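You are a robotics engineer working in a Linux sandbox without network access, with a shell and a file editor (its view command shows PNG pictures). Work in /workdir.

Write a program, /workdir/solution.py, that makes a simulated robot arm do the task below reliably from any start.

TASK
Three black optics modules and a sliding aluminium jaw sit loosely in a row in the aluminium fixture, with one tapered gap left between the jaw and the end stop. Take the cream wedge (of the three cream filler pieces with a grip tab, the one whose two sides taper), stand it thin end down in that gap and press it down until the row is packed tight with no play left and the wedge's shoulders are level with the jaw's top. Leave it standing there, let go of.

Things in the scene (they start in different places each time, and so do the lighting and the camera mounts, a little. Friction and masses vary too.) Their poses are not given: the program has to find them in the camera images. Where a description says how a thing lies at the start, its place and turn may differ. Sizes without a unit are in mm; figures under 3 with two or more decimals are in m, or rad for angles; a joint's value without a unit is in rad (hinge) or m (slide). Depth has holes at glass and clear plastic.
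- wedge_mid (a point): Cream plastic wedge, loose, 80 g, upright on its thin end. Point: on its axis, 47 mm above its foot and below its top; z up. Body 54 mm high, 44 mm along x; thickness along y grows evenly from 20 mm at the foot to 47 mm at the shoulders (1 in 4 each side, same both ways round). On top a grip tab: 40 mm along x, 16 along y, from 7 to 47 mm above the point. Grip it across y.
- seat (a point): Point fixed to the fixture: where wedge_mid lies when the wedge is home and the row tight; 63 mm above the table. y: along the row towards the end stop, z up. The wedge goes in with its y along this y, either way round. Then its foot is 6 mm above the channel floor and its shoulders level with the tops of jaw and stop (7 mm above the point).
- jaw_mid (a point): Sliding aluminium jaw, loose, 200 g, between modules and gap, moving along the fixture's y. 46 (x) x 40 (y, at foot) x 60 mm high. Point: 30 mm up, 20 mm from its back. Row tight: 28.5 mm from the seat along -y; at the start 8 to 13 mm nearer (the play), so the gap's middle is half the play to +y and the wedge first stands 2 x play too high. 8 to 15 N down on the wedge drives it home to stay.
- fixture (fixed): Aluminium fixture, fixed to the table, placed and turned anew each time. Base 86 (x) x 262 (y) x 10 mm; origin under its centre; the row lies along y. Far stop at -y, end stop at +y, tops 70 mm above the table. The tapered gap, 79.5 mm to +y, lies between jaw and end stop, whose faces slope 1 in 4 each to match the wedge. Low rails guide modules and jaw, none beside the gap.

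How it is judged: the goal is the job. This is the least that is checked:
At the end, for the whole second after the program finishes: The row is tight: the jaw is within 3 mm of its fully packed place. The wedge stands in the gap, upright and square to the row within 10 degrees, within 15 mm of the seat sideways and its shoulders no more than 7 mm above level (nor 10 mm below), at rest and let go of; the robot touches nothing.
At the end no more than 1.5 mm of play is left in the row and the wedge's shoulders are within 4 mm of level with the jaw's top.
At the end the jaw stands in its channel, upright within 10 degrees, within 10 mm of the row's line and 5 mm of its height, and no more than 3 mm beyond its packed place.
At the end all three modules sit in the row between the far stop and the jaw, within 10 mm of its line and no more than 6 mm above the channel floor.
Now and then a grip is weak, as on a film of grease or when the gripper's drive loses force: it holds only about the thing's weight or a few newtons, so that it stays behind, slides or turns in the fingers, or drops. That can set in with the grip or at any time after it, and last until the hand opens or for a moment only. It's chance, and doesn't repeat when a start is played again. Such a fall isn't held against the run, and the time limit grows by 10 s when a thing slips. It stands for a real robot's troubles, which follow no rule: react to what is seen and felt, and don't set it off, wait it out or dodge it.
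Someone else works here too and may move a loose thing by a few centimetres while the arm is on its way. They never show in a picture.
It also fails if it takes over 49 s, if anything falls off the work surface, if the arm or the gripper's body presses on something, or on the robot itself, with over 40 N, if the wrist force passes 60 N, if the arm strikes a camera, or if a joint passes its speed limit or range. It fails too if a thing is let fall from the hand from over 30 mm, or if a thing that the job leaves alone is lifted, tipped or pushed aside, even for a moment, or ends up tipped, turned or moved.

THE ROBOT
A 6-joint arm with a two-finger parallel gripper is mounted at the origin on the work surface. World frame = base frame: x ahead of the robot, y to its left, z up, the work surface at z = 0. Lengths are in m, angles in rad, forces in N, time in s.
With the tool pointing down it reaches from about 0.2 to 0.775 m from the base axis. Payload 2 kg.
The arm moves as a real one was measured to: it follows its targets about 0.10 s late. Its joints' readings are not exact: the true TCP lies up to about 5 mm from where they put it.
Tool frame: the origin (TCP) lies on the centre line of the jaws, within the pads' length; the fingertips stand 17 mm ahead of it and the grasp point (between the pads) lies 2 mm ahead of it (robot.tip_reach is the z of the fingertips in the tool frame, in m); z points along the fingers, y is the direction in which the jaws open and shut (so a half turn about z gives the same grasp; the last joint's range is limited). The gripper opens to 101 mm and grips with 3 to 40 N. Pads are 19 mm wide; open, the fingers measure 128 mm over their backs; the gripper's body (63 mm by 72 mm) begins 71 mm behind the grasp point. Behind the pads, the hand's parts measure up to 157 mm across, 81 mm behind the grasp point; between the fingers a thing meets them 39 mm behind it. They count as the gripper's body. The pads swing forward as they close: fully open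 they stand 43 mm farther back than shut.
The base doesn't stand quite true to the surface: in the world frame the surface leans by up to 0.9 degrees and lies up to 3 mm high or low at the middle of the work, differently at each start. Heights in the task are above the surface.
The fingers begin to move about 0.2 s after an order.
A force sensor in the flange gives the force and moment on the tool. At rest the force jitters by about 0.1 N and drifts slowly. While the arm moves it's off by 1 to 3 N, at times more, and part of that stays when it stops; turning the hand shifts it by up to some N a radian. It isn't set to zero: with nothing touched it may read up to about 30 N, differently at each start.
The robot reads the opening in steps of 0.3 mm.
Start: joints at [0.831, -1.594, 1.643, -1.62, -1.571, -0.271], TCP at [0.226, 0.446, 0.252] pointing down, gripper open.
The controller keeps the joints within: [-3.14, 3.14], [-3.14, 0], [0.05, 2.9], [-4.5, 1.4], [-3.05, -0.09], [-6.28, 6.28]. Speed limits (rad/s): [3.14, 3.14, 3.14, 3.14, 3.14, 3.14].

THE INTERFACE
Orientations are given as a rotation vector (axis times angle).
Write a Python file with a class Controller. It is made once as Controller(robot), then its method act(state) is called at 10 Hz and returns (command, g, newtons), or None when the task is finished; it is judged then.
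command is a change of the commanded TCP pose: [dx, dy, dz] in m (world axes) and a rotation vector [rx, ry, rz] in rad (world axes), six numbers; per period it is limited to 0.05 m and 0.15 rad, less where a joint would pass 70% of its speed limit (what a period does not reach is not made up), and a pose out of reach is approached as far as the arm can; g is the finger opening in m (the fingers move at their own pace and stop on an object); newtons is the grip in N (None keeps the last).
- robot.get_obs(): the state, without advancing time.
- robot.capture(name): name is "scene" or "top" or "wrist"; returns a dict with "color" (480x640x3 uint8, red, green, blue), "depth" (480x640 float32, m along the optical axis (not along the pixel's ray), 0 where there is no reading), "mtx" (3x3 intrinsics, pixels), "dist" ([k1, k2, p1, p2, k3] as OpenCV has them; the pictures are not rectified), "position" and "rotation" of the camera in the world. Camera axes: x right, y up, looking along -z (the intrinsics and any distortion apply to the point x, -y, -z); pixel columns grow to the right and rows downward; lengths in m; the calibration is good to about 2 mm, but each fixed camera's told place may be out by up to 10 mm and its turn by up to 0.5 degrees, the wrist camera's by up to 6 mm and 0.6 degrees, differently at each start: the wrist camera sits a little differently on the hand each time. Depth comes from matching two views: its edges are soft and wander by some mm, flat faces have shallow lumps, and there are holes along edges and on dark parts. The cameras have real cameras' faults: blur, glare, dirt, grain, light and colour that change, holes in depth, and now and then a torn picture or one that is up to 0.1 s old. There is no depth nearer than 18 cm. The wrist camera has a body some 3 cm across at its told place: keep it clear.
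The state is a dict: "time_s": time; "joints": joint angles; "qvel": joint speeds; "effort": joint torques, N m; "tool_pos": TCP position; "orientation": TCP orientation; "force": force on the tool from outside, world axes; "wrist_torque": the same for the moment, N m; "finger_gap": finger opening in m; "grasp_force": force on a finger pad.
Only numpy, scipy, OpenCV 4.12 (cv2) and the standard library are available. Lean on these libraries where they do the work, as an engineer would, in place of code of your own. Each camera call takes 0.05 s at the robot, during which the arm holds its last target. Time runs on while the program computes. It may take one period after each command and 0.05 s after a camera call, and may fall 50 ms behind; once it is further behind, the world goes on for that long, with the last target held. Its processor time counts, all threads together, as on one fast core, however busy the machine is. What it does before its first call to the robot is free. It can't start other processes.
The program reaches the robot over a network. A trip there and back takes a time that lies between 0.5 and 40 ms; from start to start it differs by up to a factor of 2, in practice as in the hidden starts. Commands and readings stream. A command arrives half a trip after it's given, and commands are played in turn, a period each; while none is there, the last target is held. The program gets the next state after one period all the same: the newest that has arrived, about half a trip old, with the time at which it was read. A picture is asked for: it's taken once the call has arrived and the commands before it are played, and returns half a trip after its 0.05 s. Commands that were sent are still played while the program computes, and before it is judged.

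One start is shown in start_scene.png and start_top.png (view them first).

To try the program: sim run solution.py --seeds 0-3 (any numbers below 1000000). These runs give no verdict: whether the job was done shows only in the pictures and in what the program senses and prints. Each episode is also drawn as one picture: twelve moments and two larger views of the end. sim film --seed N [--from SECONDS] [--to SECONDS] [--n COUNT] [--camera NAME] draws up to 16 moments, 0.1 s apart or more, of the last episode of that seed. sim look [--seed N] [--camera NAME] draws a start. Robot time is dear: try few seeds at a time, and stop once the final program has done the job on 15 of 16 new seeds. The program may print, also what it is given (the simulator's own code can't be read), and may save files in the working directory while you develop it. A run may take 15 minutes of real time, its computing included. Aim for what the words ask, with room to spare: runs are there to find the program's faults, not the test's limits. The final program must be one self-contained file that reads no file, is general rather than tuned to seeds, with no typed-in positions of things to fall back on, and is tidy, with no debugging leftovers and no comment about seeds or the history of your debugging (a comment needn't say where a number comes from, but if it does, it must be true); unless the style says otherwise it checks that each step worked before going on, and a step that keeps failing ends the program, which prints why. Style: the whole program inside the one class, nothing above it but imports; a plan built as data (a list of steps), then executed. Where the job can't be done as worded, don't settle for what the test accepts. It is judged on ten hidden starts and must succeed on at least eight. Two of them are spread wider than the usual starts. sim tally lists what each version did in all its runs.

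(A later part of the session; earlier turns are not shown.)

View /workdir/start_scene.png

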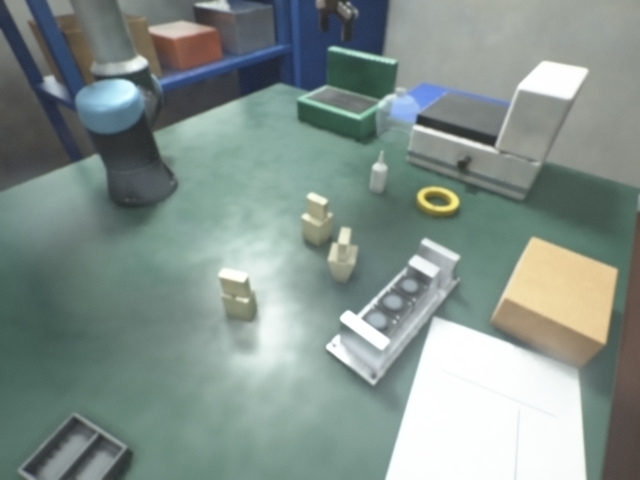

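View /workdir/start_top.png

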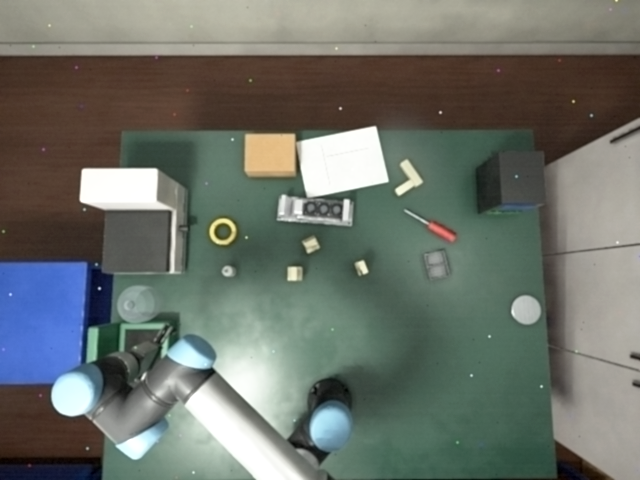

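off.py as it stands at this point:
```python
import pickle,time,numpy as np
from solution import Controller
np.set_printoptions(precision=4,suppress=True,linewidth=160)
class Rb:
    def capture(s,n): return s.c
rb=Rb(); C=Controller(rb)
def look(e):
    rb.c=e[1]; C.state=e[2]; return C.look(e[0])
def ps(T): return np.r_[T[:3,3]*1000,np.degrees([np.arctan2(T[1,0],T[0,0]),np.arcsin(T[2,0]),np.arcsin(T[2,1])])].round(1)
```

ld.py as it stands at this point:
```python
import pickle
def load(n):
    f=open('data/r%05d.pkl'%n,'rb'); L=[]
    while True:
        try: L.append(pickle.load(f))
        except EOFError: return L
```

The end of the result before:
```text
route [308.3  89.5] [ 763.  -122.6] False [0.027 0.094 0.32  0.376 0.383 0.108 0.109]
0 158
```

```bash
cd /workdir; sim run solution.py --seeds 100-107
```

```text
seed 100: ran (20.04 s, 0.32 s of it while the program computed)
  peaks (forces smoothed over 0.04 s; joint_speed as a share of its limit): {'wrist_N': 22.72, 'joint_speed': 0.25}
  printed:
    Wedge: -0.0 mm from level, +0.5 mm across, 1.6 deg askew.
    18.7 s: the wedge is home.
seed 101: ran (19.56 s, 0.34 s of it while the program computed)
  peaks (forces smoothed over 0.04 s; joint_speed as a share of its limit): {'wrist_N': 26.54, 'joint_speed': 0.22}
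  printed:
    Wedge: -0.3 mm from level, +0.1 mm across, 0.4 deg askew.
    18.2 s: the wedge is home.
seed 102: ran (25.67 s, 0.33 s of it while the program computed)
  peaks (forces smoothed over 0.04 s; joint_speed as a share of its limit): {'wrist_N': 23.66, 'joint_speed': 0.54}; upsets: ['wedge was moved 26 mm at 4.1 s']
  printed:
    10.8 s, lift: the grip does not hold the wedge
    Wedge: -0.0 mm from level, +0.8 mm across, 0.5 deg askew.
    24.3 s: the wedge is home.
seed 103: ran (27.33 s, 0.42 s of it while the program computed)
  peaks (forces smoothed over 0.04 s; joint_speed as a share of its limit): {'wrist_N': 22.54, 'joint_speed': 0.35}; upsets: ['wedge was moved 18 mm at 2.2 s']
  printed:
    11.4 s, lift: the grip does not hold the wedge
    Wedge: +0.0 mm from level, -0.4 mm across, 0.3 deg askew.
    26.0 s: the wedge is home.
seed 104: ran (20.82 s, 0.3 s of it while the program computed)
  peaks (forces smoothed over 0.04 s; joint_speed as a share of its limit): {'wrist_N': 22.54, 'joint_speed': 0.22}
  printed:
    Wedge: -0.3 mm from level, +0.4 mm across, 1.8 deg askew.
    19.5 s: the wedge is home.
seed 105: ran (19.76 s, 0.34 s of it while the program computed)
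  peaks (forces smoothed over 0.04 s; joint_speed as a share of its limit): {'wrist_N': 21.94, 'joint_speed': 0.42}; upsets: ['wedge was moved 29 mm at 4.6 s']
  printed:
    Wedge: +0.3 mm from level, +0.7 mm across, 0.5 deg askew.
    18.4 s: the wedge is home.
seed 106: ran (18.56 s, 0.33 s of it while the program computed)
  peaks (forces smoothed over 0.04 s; joint_speed as a share of its limit): {'wrist_N': 22.64, 'joint_speed': 0.3}
  printed:
    Wedge: -0.4 mm from level, +0.4 mm across, 0.4 deg askew.
    17.2 s: the wedge is home.
seed 107: ran (19.75 s, 0.53 s of it while the program computed)
  peaks (forces smoothed over 0.04 s; joint_speed as a share of its limit): {'wrist_N': 23.53, 'joint_speed': 0.32}
  printed:
    Wedge: -0.1 mm from level, -0.3 mm across, 1.8 deg askew.
    18.4 s: the wedge is home.
seed 100 drawn, picture: /workdir/pics/film_33_100.png
seed 101 drawn, picture: /workdir/pics/film_33_101.png
seed 102 drawn, picture: /workdir/pics/film_33_102.png
seed 103 drawn, picture: /workdir/pics/film_33_103.png
seed 104 drawn, picture: /workdir/pics/film_33_104.png
seed 105 drawn, picture: /workdir/pics/film_33_105.png
seed 106 drawn, picture: /workdir/pics/film_33_106.png
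seed 107 drawn, picture: /workdir/pics/film_33_107.png
8 run
```

```bash
cd /workdir; sim film --seed 102 --from 7.4 --to 10.4 --n 16 --camera wrist; sim film --seed 103 --from 8.0 --to 11.0 --n 16 --camera wrist
```

```text
picture: /workdir/pics/part_1_102.png
picture: /workdir/pics/part_2_103.png
```

View /workdir/pics/part_1_102.png

View /workdir/pics/part_2_103.png

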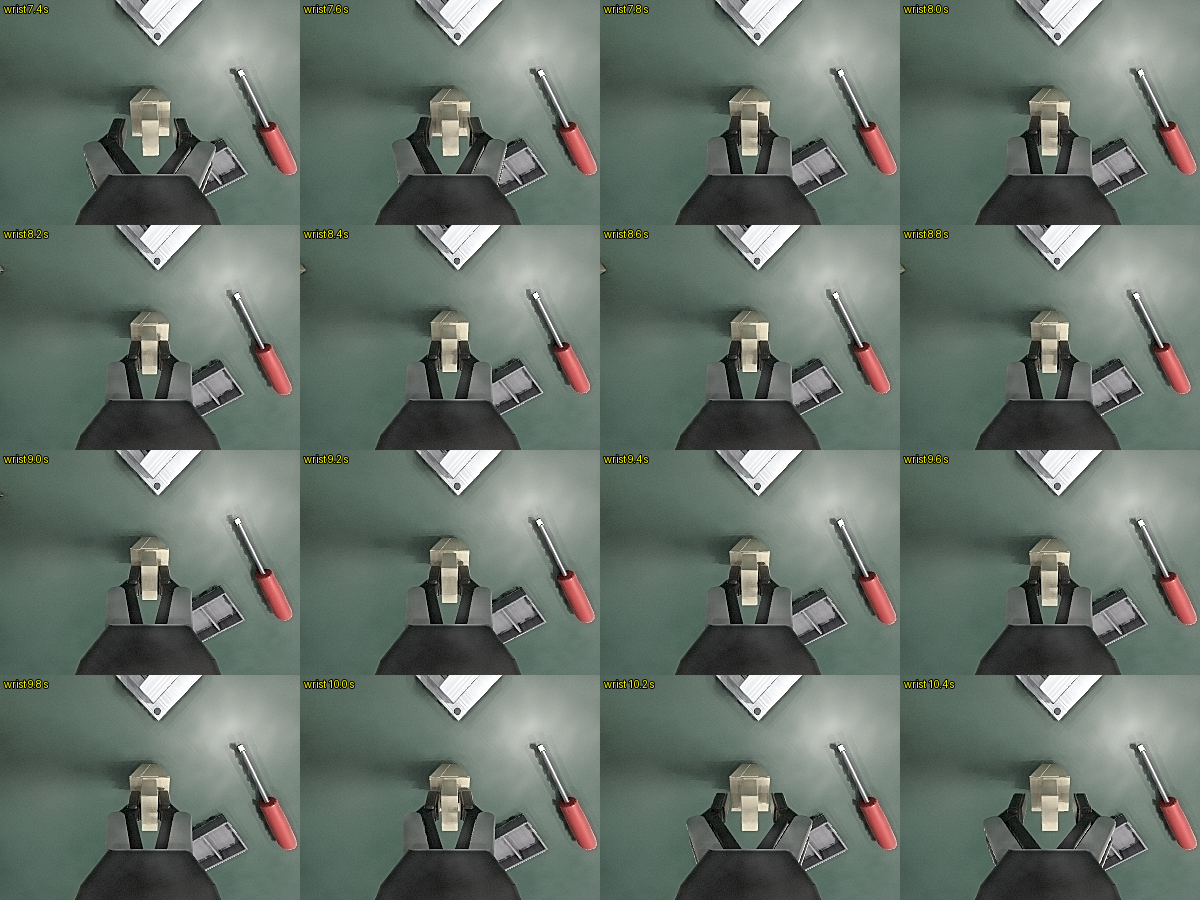

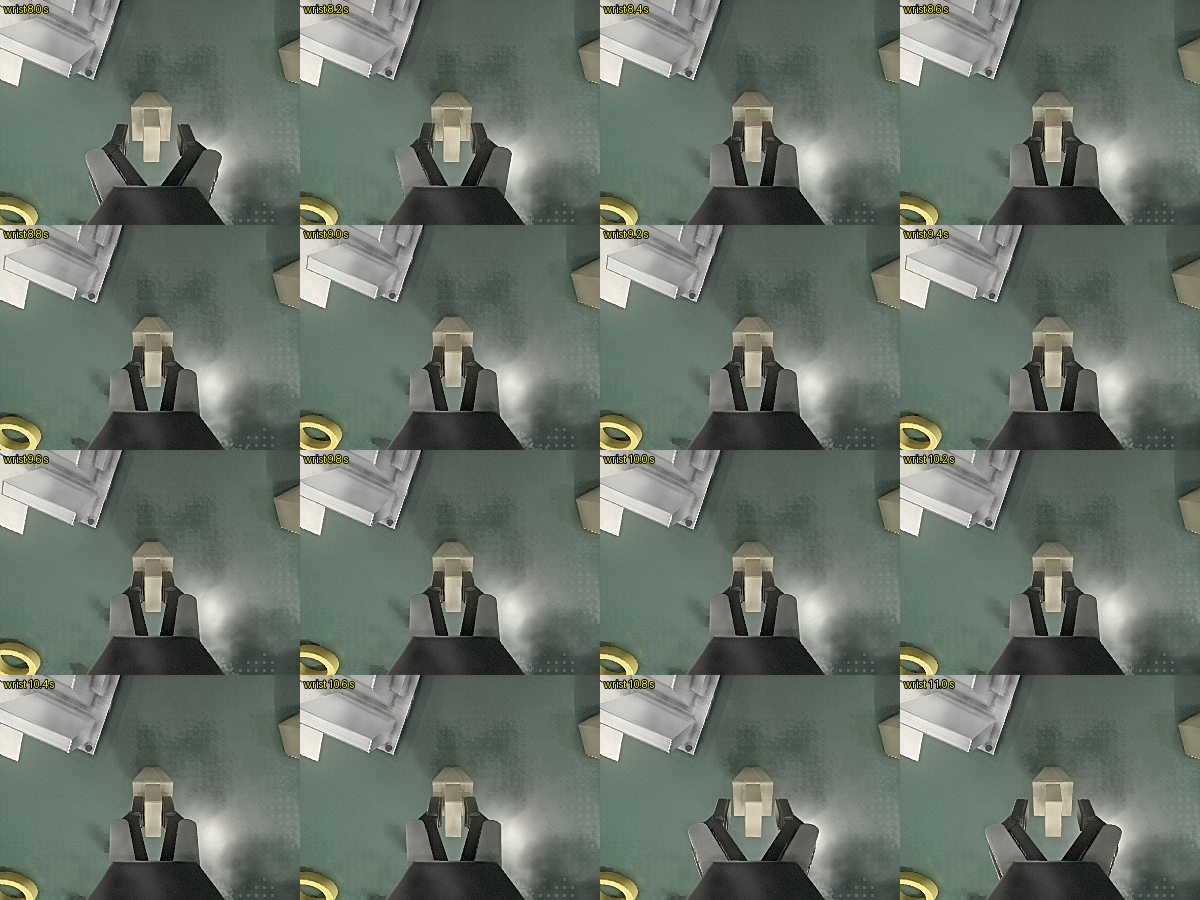

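```bash
cd /workdir; cat solution.py devtail.py > dev.py; sim run dev.py --seeds 103; sim run solution.py --seeds 108-115
```

```text
seed 103: ran (20.24 s, 0.33 s of it while the program computed)
  peaks (forces smoothed over 0.04 s; joint_speed as a share of its limit): {'wrist_N': 21.76, 'joint_speed': 0.35}; upsets: ['wedge was moved 18 mm at 2.2 s']
  printed:
    data/r19440.pkl
    fix [686.2, -114.6, -5.0, 12.5, 0.0, 0.0] play 8.1 shift [ 1.3 -3.3  1.8]
    lift held [-0.3, 0.2, -0.2, 0.5, -0.1, -0.0]
    carry held [-0.3, -0.6, -0.3, 0.2, -0.1, -0.3]
    Wedge: -0.1 mm from level, +0.0 mm across, 0.3 deg askew.
    18.9 s: the wedge is home.
    gf [34.8 34.8 34.8 37.6]
    survey 0.1, measure fixture 3.7, find wedge 5.5, reach 7.8, grip 8.5, lift 9.1, carry 12.7, press 17.0, let go 18.2, inspect 18.9
seed 103 drawn, picture: /workdir/pics/film_34_103.png
1 run
seed 108: ran (19.45 s, 0.53 s of it while the program computed)
  peaks (forces smoothed over 0.04 s; joint_speed as a share of its limit): {'wrist_N': 22.61, 'joint_speed': 0.26}; upsets: ['wedge was moved 27 mm at 2.3 s']
  printed:
    Wedge: +0.1 mm from level, +0.7 mm across, 0.2 deg askew.
    18.1 s: the wedge is home.
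seed 109: ran (19.84 s, 0.53 s of it while the program computed)
  peaks (forces smoothed over 0.04 s; joint_speed as a share of its limit): {'wrist_N': 22.66, 'joint_speed': 0.24}
  printed:
    Wedge: -0.1 mm from level, +0.2 mm across, 0.5 deg askew.
    18.5 s: the wedge is home.
seed 110: ran (19.64 s, 0.62 s of it while the program computed)
  peaks (forces smoothed over 0.04 s; joint_speed as a share of its limit): {'wrist_N': 24.0, 'joint_speed': 0.23}
  printed:
    Wedge: +0.3 mm from level, +0.8 mm across, 0.4 deg askew.
    18.3 s: the wedge is home.
seed 111: ran (20.41 s, 0.39 s of it while the program computed)
  peaks (forces smoothed over 0.04 s; joint_speed as a share of its limit): {'wrist_N': 22.66, 'joint_speed': 0.32}
  printed:
    Wedge: +0.1 mm from level, +0.6 mm across, 2.6 deg askew.
    19.1 s: the wedge is home.
seed 112: ran (19.72 s, 0.21 s of it while the program computed)
  peaks (forces smoothed over 0.04 s; joint_speed as a share of its limit): {'wrist_N': 22.3, 'joint_speed': 0.44}
  printed:
    Wedge: +0.0 mm from level, +0.9 mm across, 0.2 deg askew.
    18.4 s: the wedge is home.
seed 113: ran (19.03 s, 0.32 s of it while the program computed)
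  peaks (forces smoothed over 0.04 s; joint_speed as a share of its limit): {'wrist_N': 27.65, 'joint_speed': 0.28}
  printed:
    Wedge: -0.1 mm from level, +0.5 mm across, 0.9 deg askew.
    17.7 s: the wedge is home.
seed 114: ran (19.77 s, 0.44 s of it while the program computed)
  peaks (forces smoothed over 0.04 s; joint_speed as a share of its limit): {'wrist_N': 22.88, 'joint_speed': 0.23}
  printed:
    Wedge: +0.3 mm from level, +1.8 mm across, 1.8 deg askew.
    18.4 s: the wedge is home.
seed 115: ran (20.46 s, 0.34 s of it while the program computed)
  peaks (forces smoothed over 0.04 s; joint_speed as a share of its limit): {'wrist_N': 22.06, 'joint_speed': 0.29}
  printed:
    Wedge: +0.1 mm from level, +0.6 mm across, 0.7 deg askew.
    19.1 s: the wedge is home.
seed 108 drawn, picture: /workdir/pics/film_42_108.png
seed 109 drawn, picture: /workdir/pics/film_42_109.png
seed 110 drawn, picture: /workdir/pics/film_42_110.png
seed 111 drawn, picture: /workdir/pics/film_42_111.png
seed 112 drawn, picture: /workdir/pics/film_42_112.png
seed 113 drawn, picture: /workdir/pics/film_42_113.png
seed 114 drawn, picture: /workdir/pics/film_42_114.png
seed 115 drawn, picture: /workdir/pics/film_42_115.png
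8 run
```

```bash
cd /workdir; python3 -c "
import cv2,numpy as np
I=[cv2.imread('pics/film_%d_%d.png'%(33 if s<108 else 42,s))[675:1035,120:600] for s in range(100,116)]
cv2.imwrite('m1.png',np.vstack([np.hstack(I[i:i+4]) for i in range(0,16,4)]))"; sim tally | tail -30; grep -n -i "seed\|debug\|pickle\|open(" solution.py; awk 'length>120' solution.py; wc -l solution.py
```

View /workdir/m1.png

```text
versions 1-5: 11 runs
version 6, dev.py: 1 runs, on seeds 9; peak wrist force 8 N, highest fall 88 mm, largest shift of a thing to be left alone 6 mm
version 7, dev.py: 1 runs, on seeds 10; peak wrist force 24 N, highest fall 0 mm, largest shift of a thing to be left alone 6 mm
version 8, dev.py: 2 runs, on seeds 11-12; peak wrist force 24 N, highest fall 78 mm, largest shift of a thing to be left alone 11 mm
version 9, dev.py: 2 runs, on seeds 13-14; peak wrist force 27 N, highest fall 64 mm, largest shift of a thing to be left alone 6 mm
version 10, dev.py: 1 runs, on seeds 11; peak wrist force 3 N, highest fall 57 mm, largest shift of a thing to be left alone 9 mm
version 11, dev.py: 2 runs, on seeds 15-16; peak wrist force 28 N, highest fall 49 mm, largest shift of a thing to be left alone 6 mm
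version 12, dev.py: 1 runs, on seeds 17; peak wrist force 21 N, highest fall 0 mm, largest shift of a thing to be left alone 6 mm
version 13, dev.py: 1 runs, on seeds 11; peak wrist force 66 N, highest fall 57 mm, largest shift of a thing to be left alone 8 mm
version 14, dev.py: 1 runs, on seeds 11; peak wrist force 7 N, highest fall 48 mm, largest shift of a thing to be left alone 5 mm
version 15, dev.py: 2 runs, on seeds 1,10; peak wrist force 25 N, highest fall 3 mm, largest shift of a thing to be left alone 6 mm
version 16, solution.py as it stands: 16 runs, on seeds 100-115; peak wrist force 28 N, highest fall 0 mm, largest shift of a thing to be left alone 6 mm
version 17, dev.py: 1 runs, on seeds 103; peak wrist force 22 N, highest fall 0 mm, largest shift of a thing to be left alone 6 mm
840 solution.py
```

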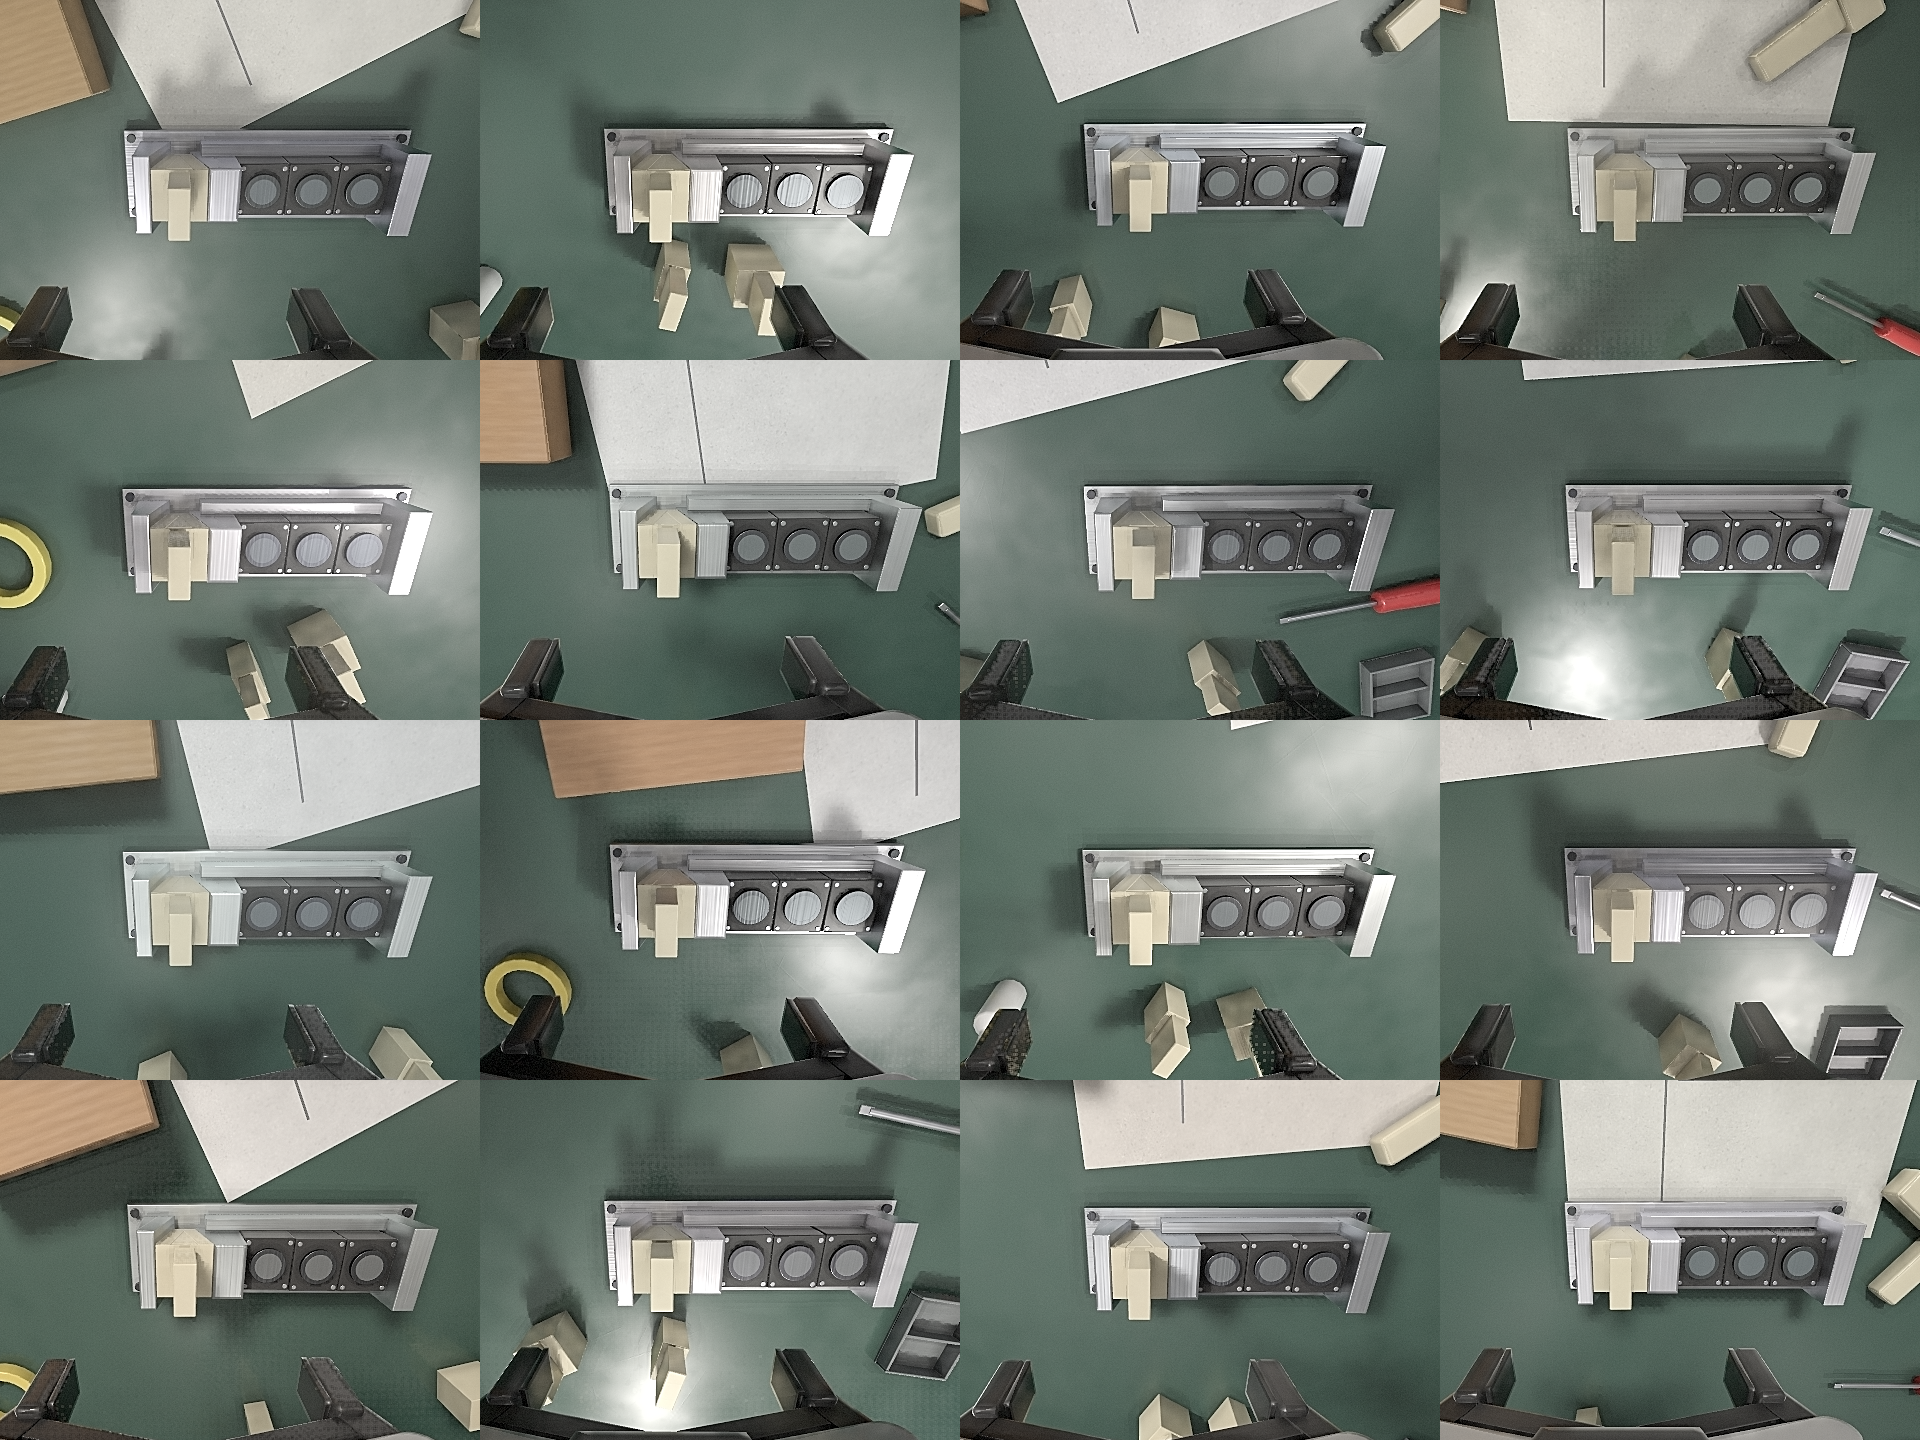

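```bash
cd /workdir; cat > idle.py <<'E'
import numpy as np
class Controller:
    def __init__(s,r): pass
    def act(s,st): return None if st['time_s']>4 else (np.zeros(6),0.1,None)
E
sim run idle.py --seeds 103 | head -3; sim tally | tail -2
cat > t7.py <<'E'
from off import *
from ld import load
from scipy import ndimage
import cv2
S=[e[1:] for e in load(19440) if e[0]=='shot']
for e in (S[3],S[-1]):
    C.camera_shift=S[-1][4]; v=look(e); _,F,_=C.fit_fixture(v,S[-1][5])
    p=C.local(F,v.points); p=p[(abs(p[:,0])<.02)&(p[:,2]>.0565)&(p[:,2]<.061)&(p[:,1]>-.092)]
    print(e[3],[round(float(np.percentile(p[(p[:,1]>a)&(p[:,1]<b),1],(2,98)).mean()*1e3),1) for a,b in((-.092,-.052),(-.05,-.008),(-.006,.029 if e[3]=='inspect' else .035))])
a=cv2.imread('pics/film_34_103.png')[675:,600:]; b=S[0][1]['color'][...,::-1]; b=cv2.resize(b,a.shape[1::-1])
cv2.imwrite('m1.png',cv2.resize(np.hstack([b[90:330,60:540],a[90:330,60:540]]),None,fx=2,fy=2,interpolation=cv2.INTER_CUBIC))
E
python3 t7.py
```

View /workdir/m1.png

```text
seed 103: ran (5.4 s)
  peaks (forces smoothed over 0.04 s; joint_speed as a share of its limit): {'wrist_N': 0.18, 'joint_speed': 0.0}
seed 103 drawn, picture: /workdir/pics/film_43_103.png
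version 17, dev.py: 1 runs, on seeds 103; peak wrist force 22 N, highest fall 0 mm, largest shift of a thing to be left alone 6 mm
version 18, idle.py: 1 runs, on seeds 103; peak wrist force 0 N, highest fall 0 mm, largest shift of a thing to be left alone 0 mm
measure fixture [-73.5, -29.5, 16.1]
inspect [-73.7, -32.5, 9.9]
```

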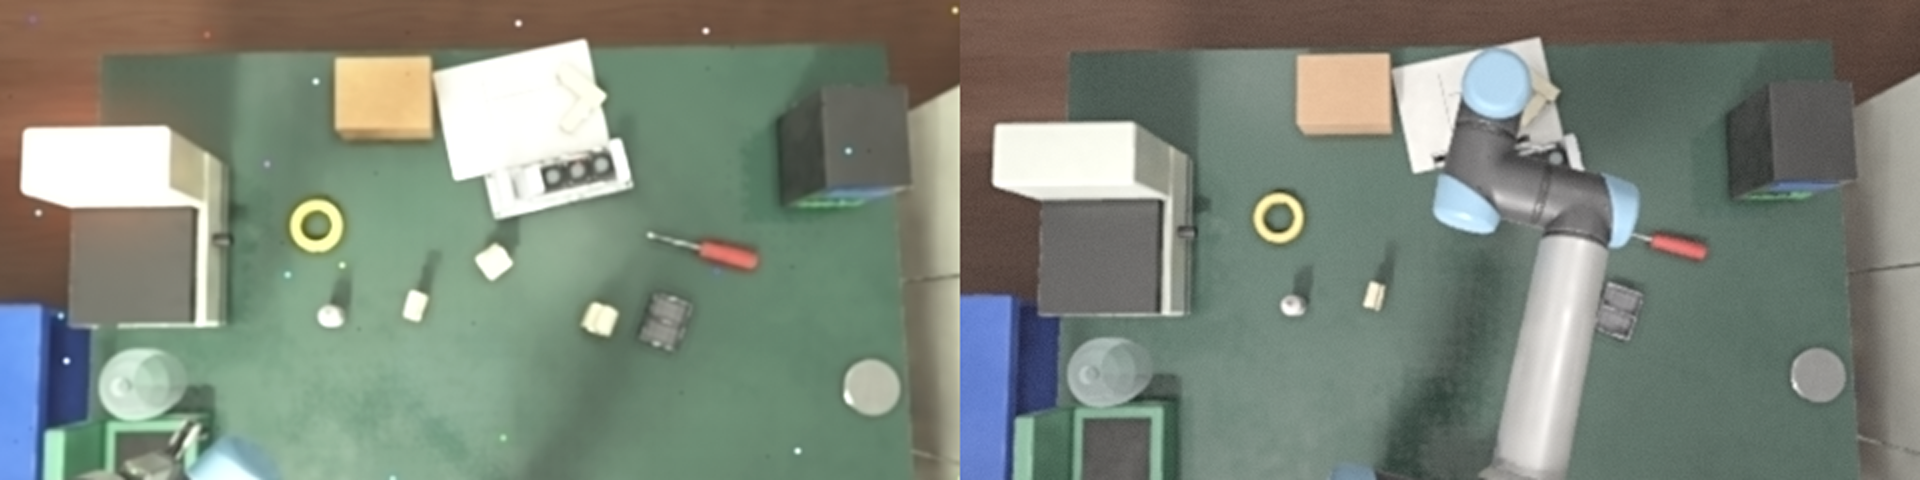

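```bash
cd /workdir; python3 - <<'E'
from off import *
from ld import load
S=[e[1:] for e in load(19440) if e[0]=='shot']
it=iter([S[0],S[1],S[1]]); rb.capture=lambda n: next(it)[1]
C.state=S[0][2]; C.target=C.tool(); list(C.survey())
print([(ps(p)[:2],h) for p,h in C.fresh_leads()])
C.search=lambda v:None; C.look=lambda n:None
print([C.viewpoint(p,.075,h)[:3,3] for p,h in C.fresh_leads()])
E
rm -rf data dev.py devtail.py inj*.py t[0-9].py off.py ld.py lg.py ut.py probe.py idle.py m1.png m2.png __pycache__; ls; sim tally | grep "as it stands"
```

```text
[(array([532.1,  -0.6]), 0.2)]
[array([ 0.5796, -0.0586,  0.25  ]), array([ 0.4956, -0.2176,  0.25  ]), array([0.7447, 0.0887, 0.25  ]), array([ 0.7449, -0.0877,  0.25  ])]
pics
solution.py
start_scene.png
start_top.png
version 16, solution.py as it stands: 16 runs, on seeds 100-115; peak wrist force 28 N, highest fall 0 mm, largest shift of a thing to be left alone 6 mm
```

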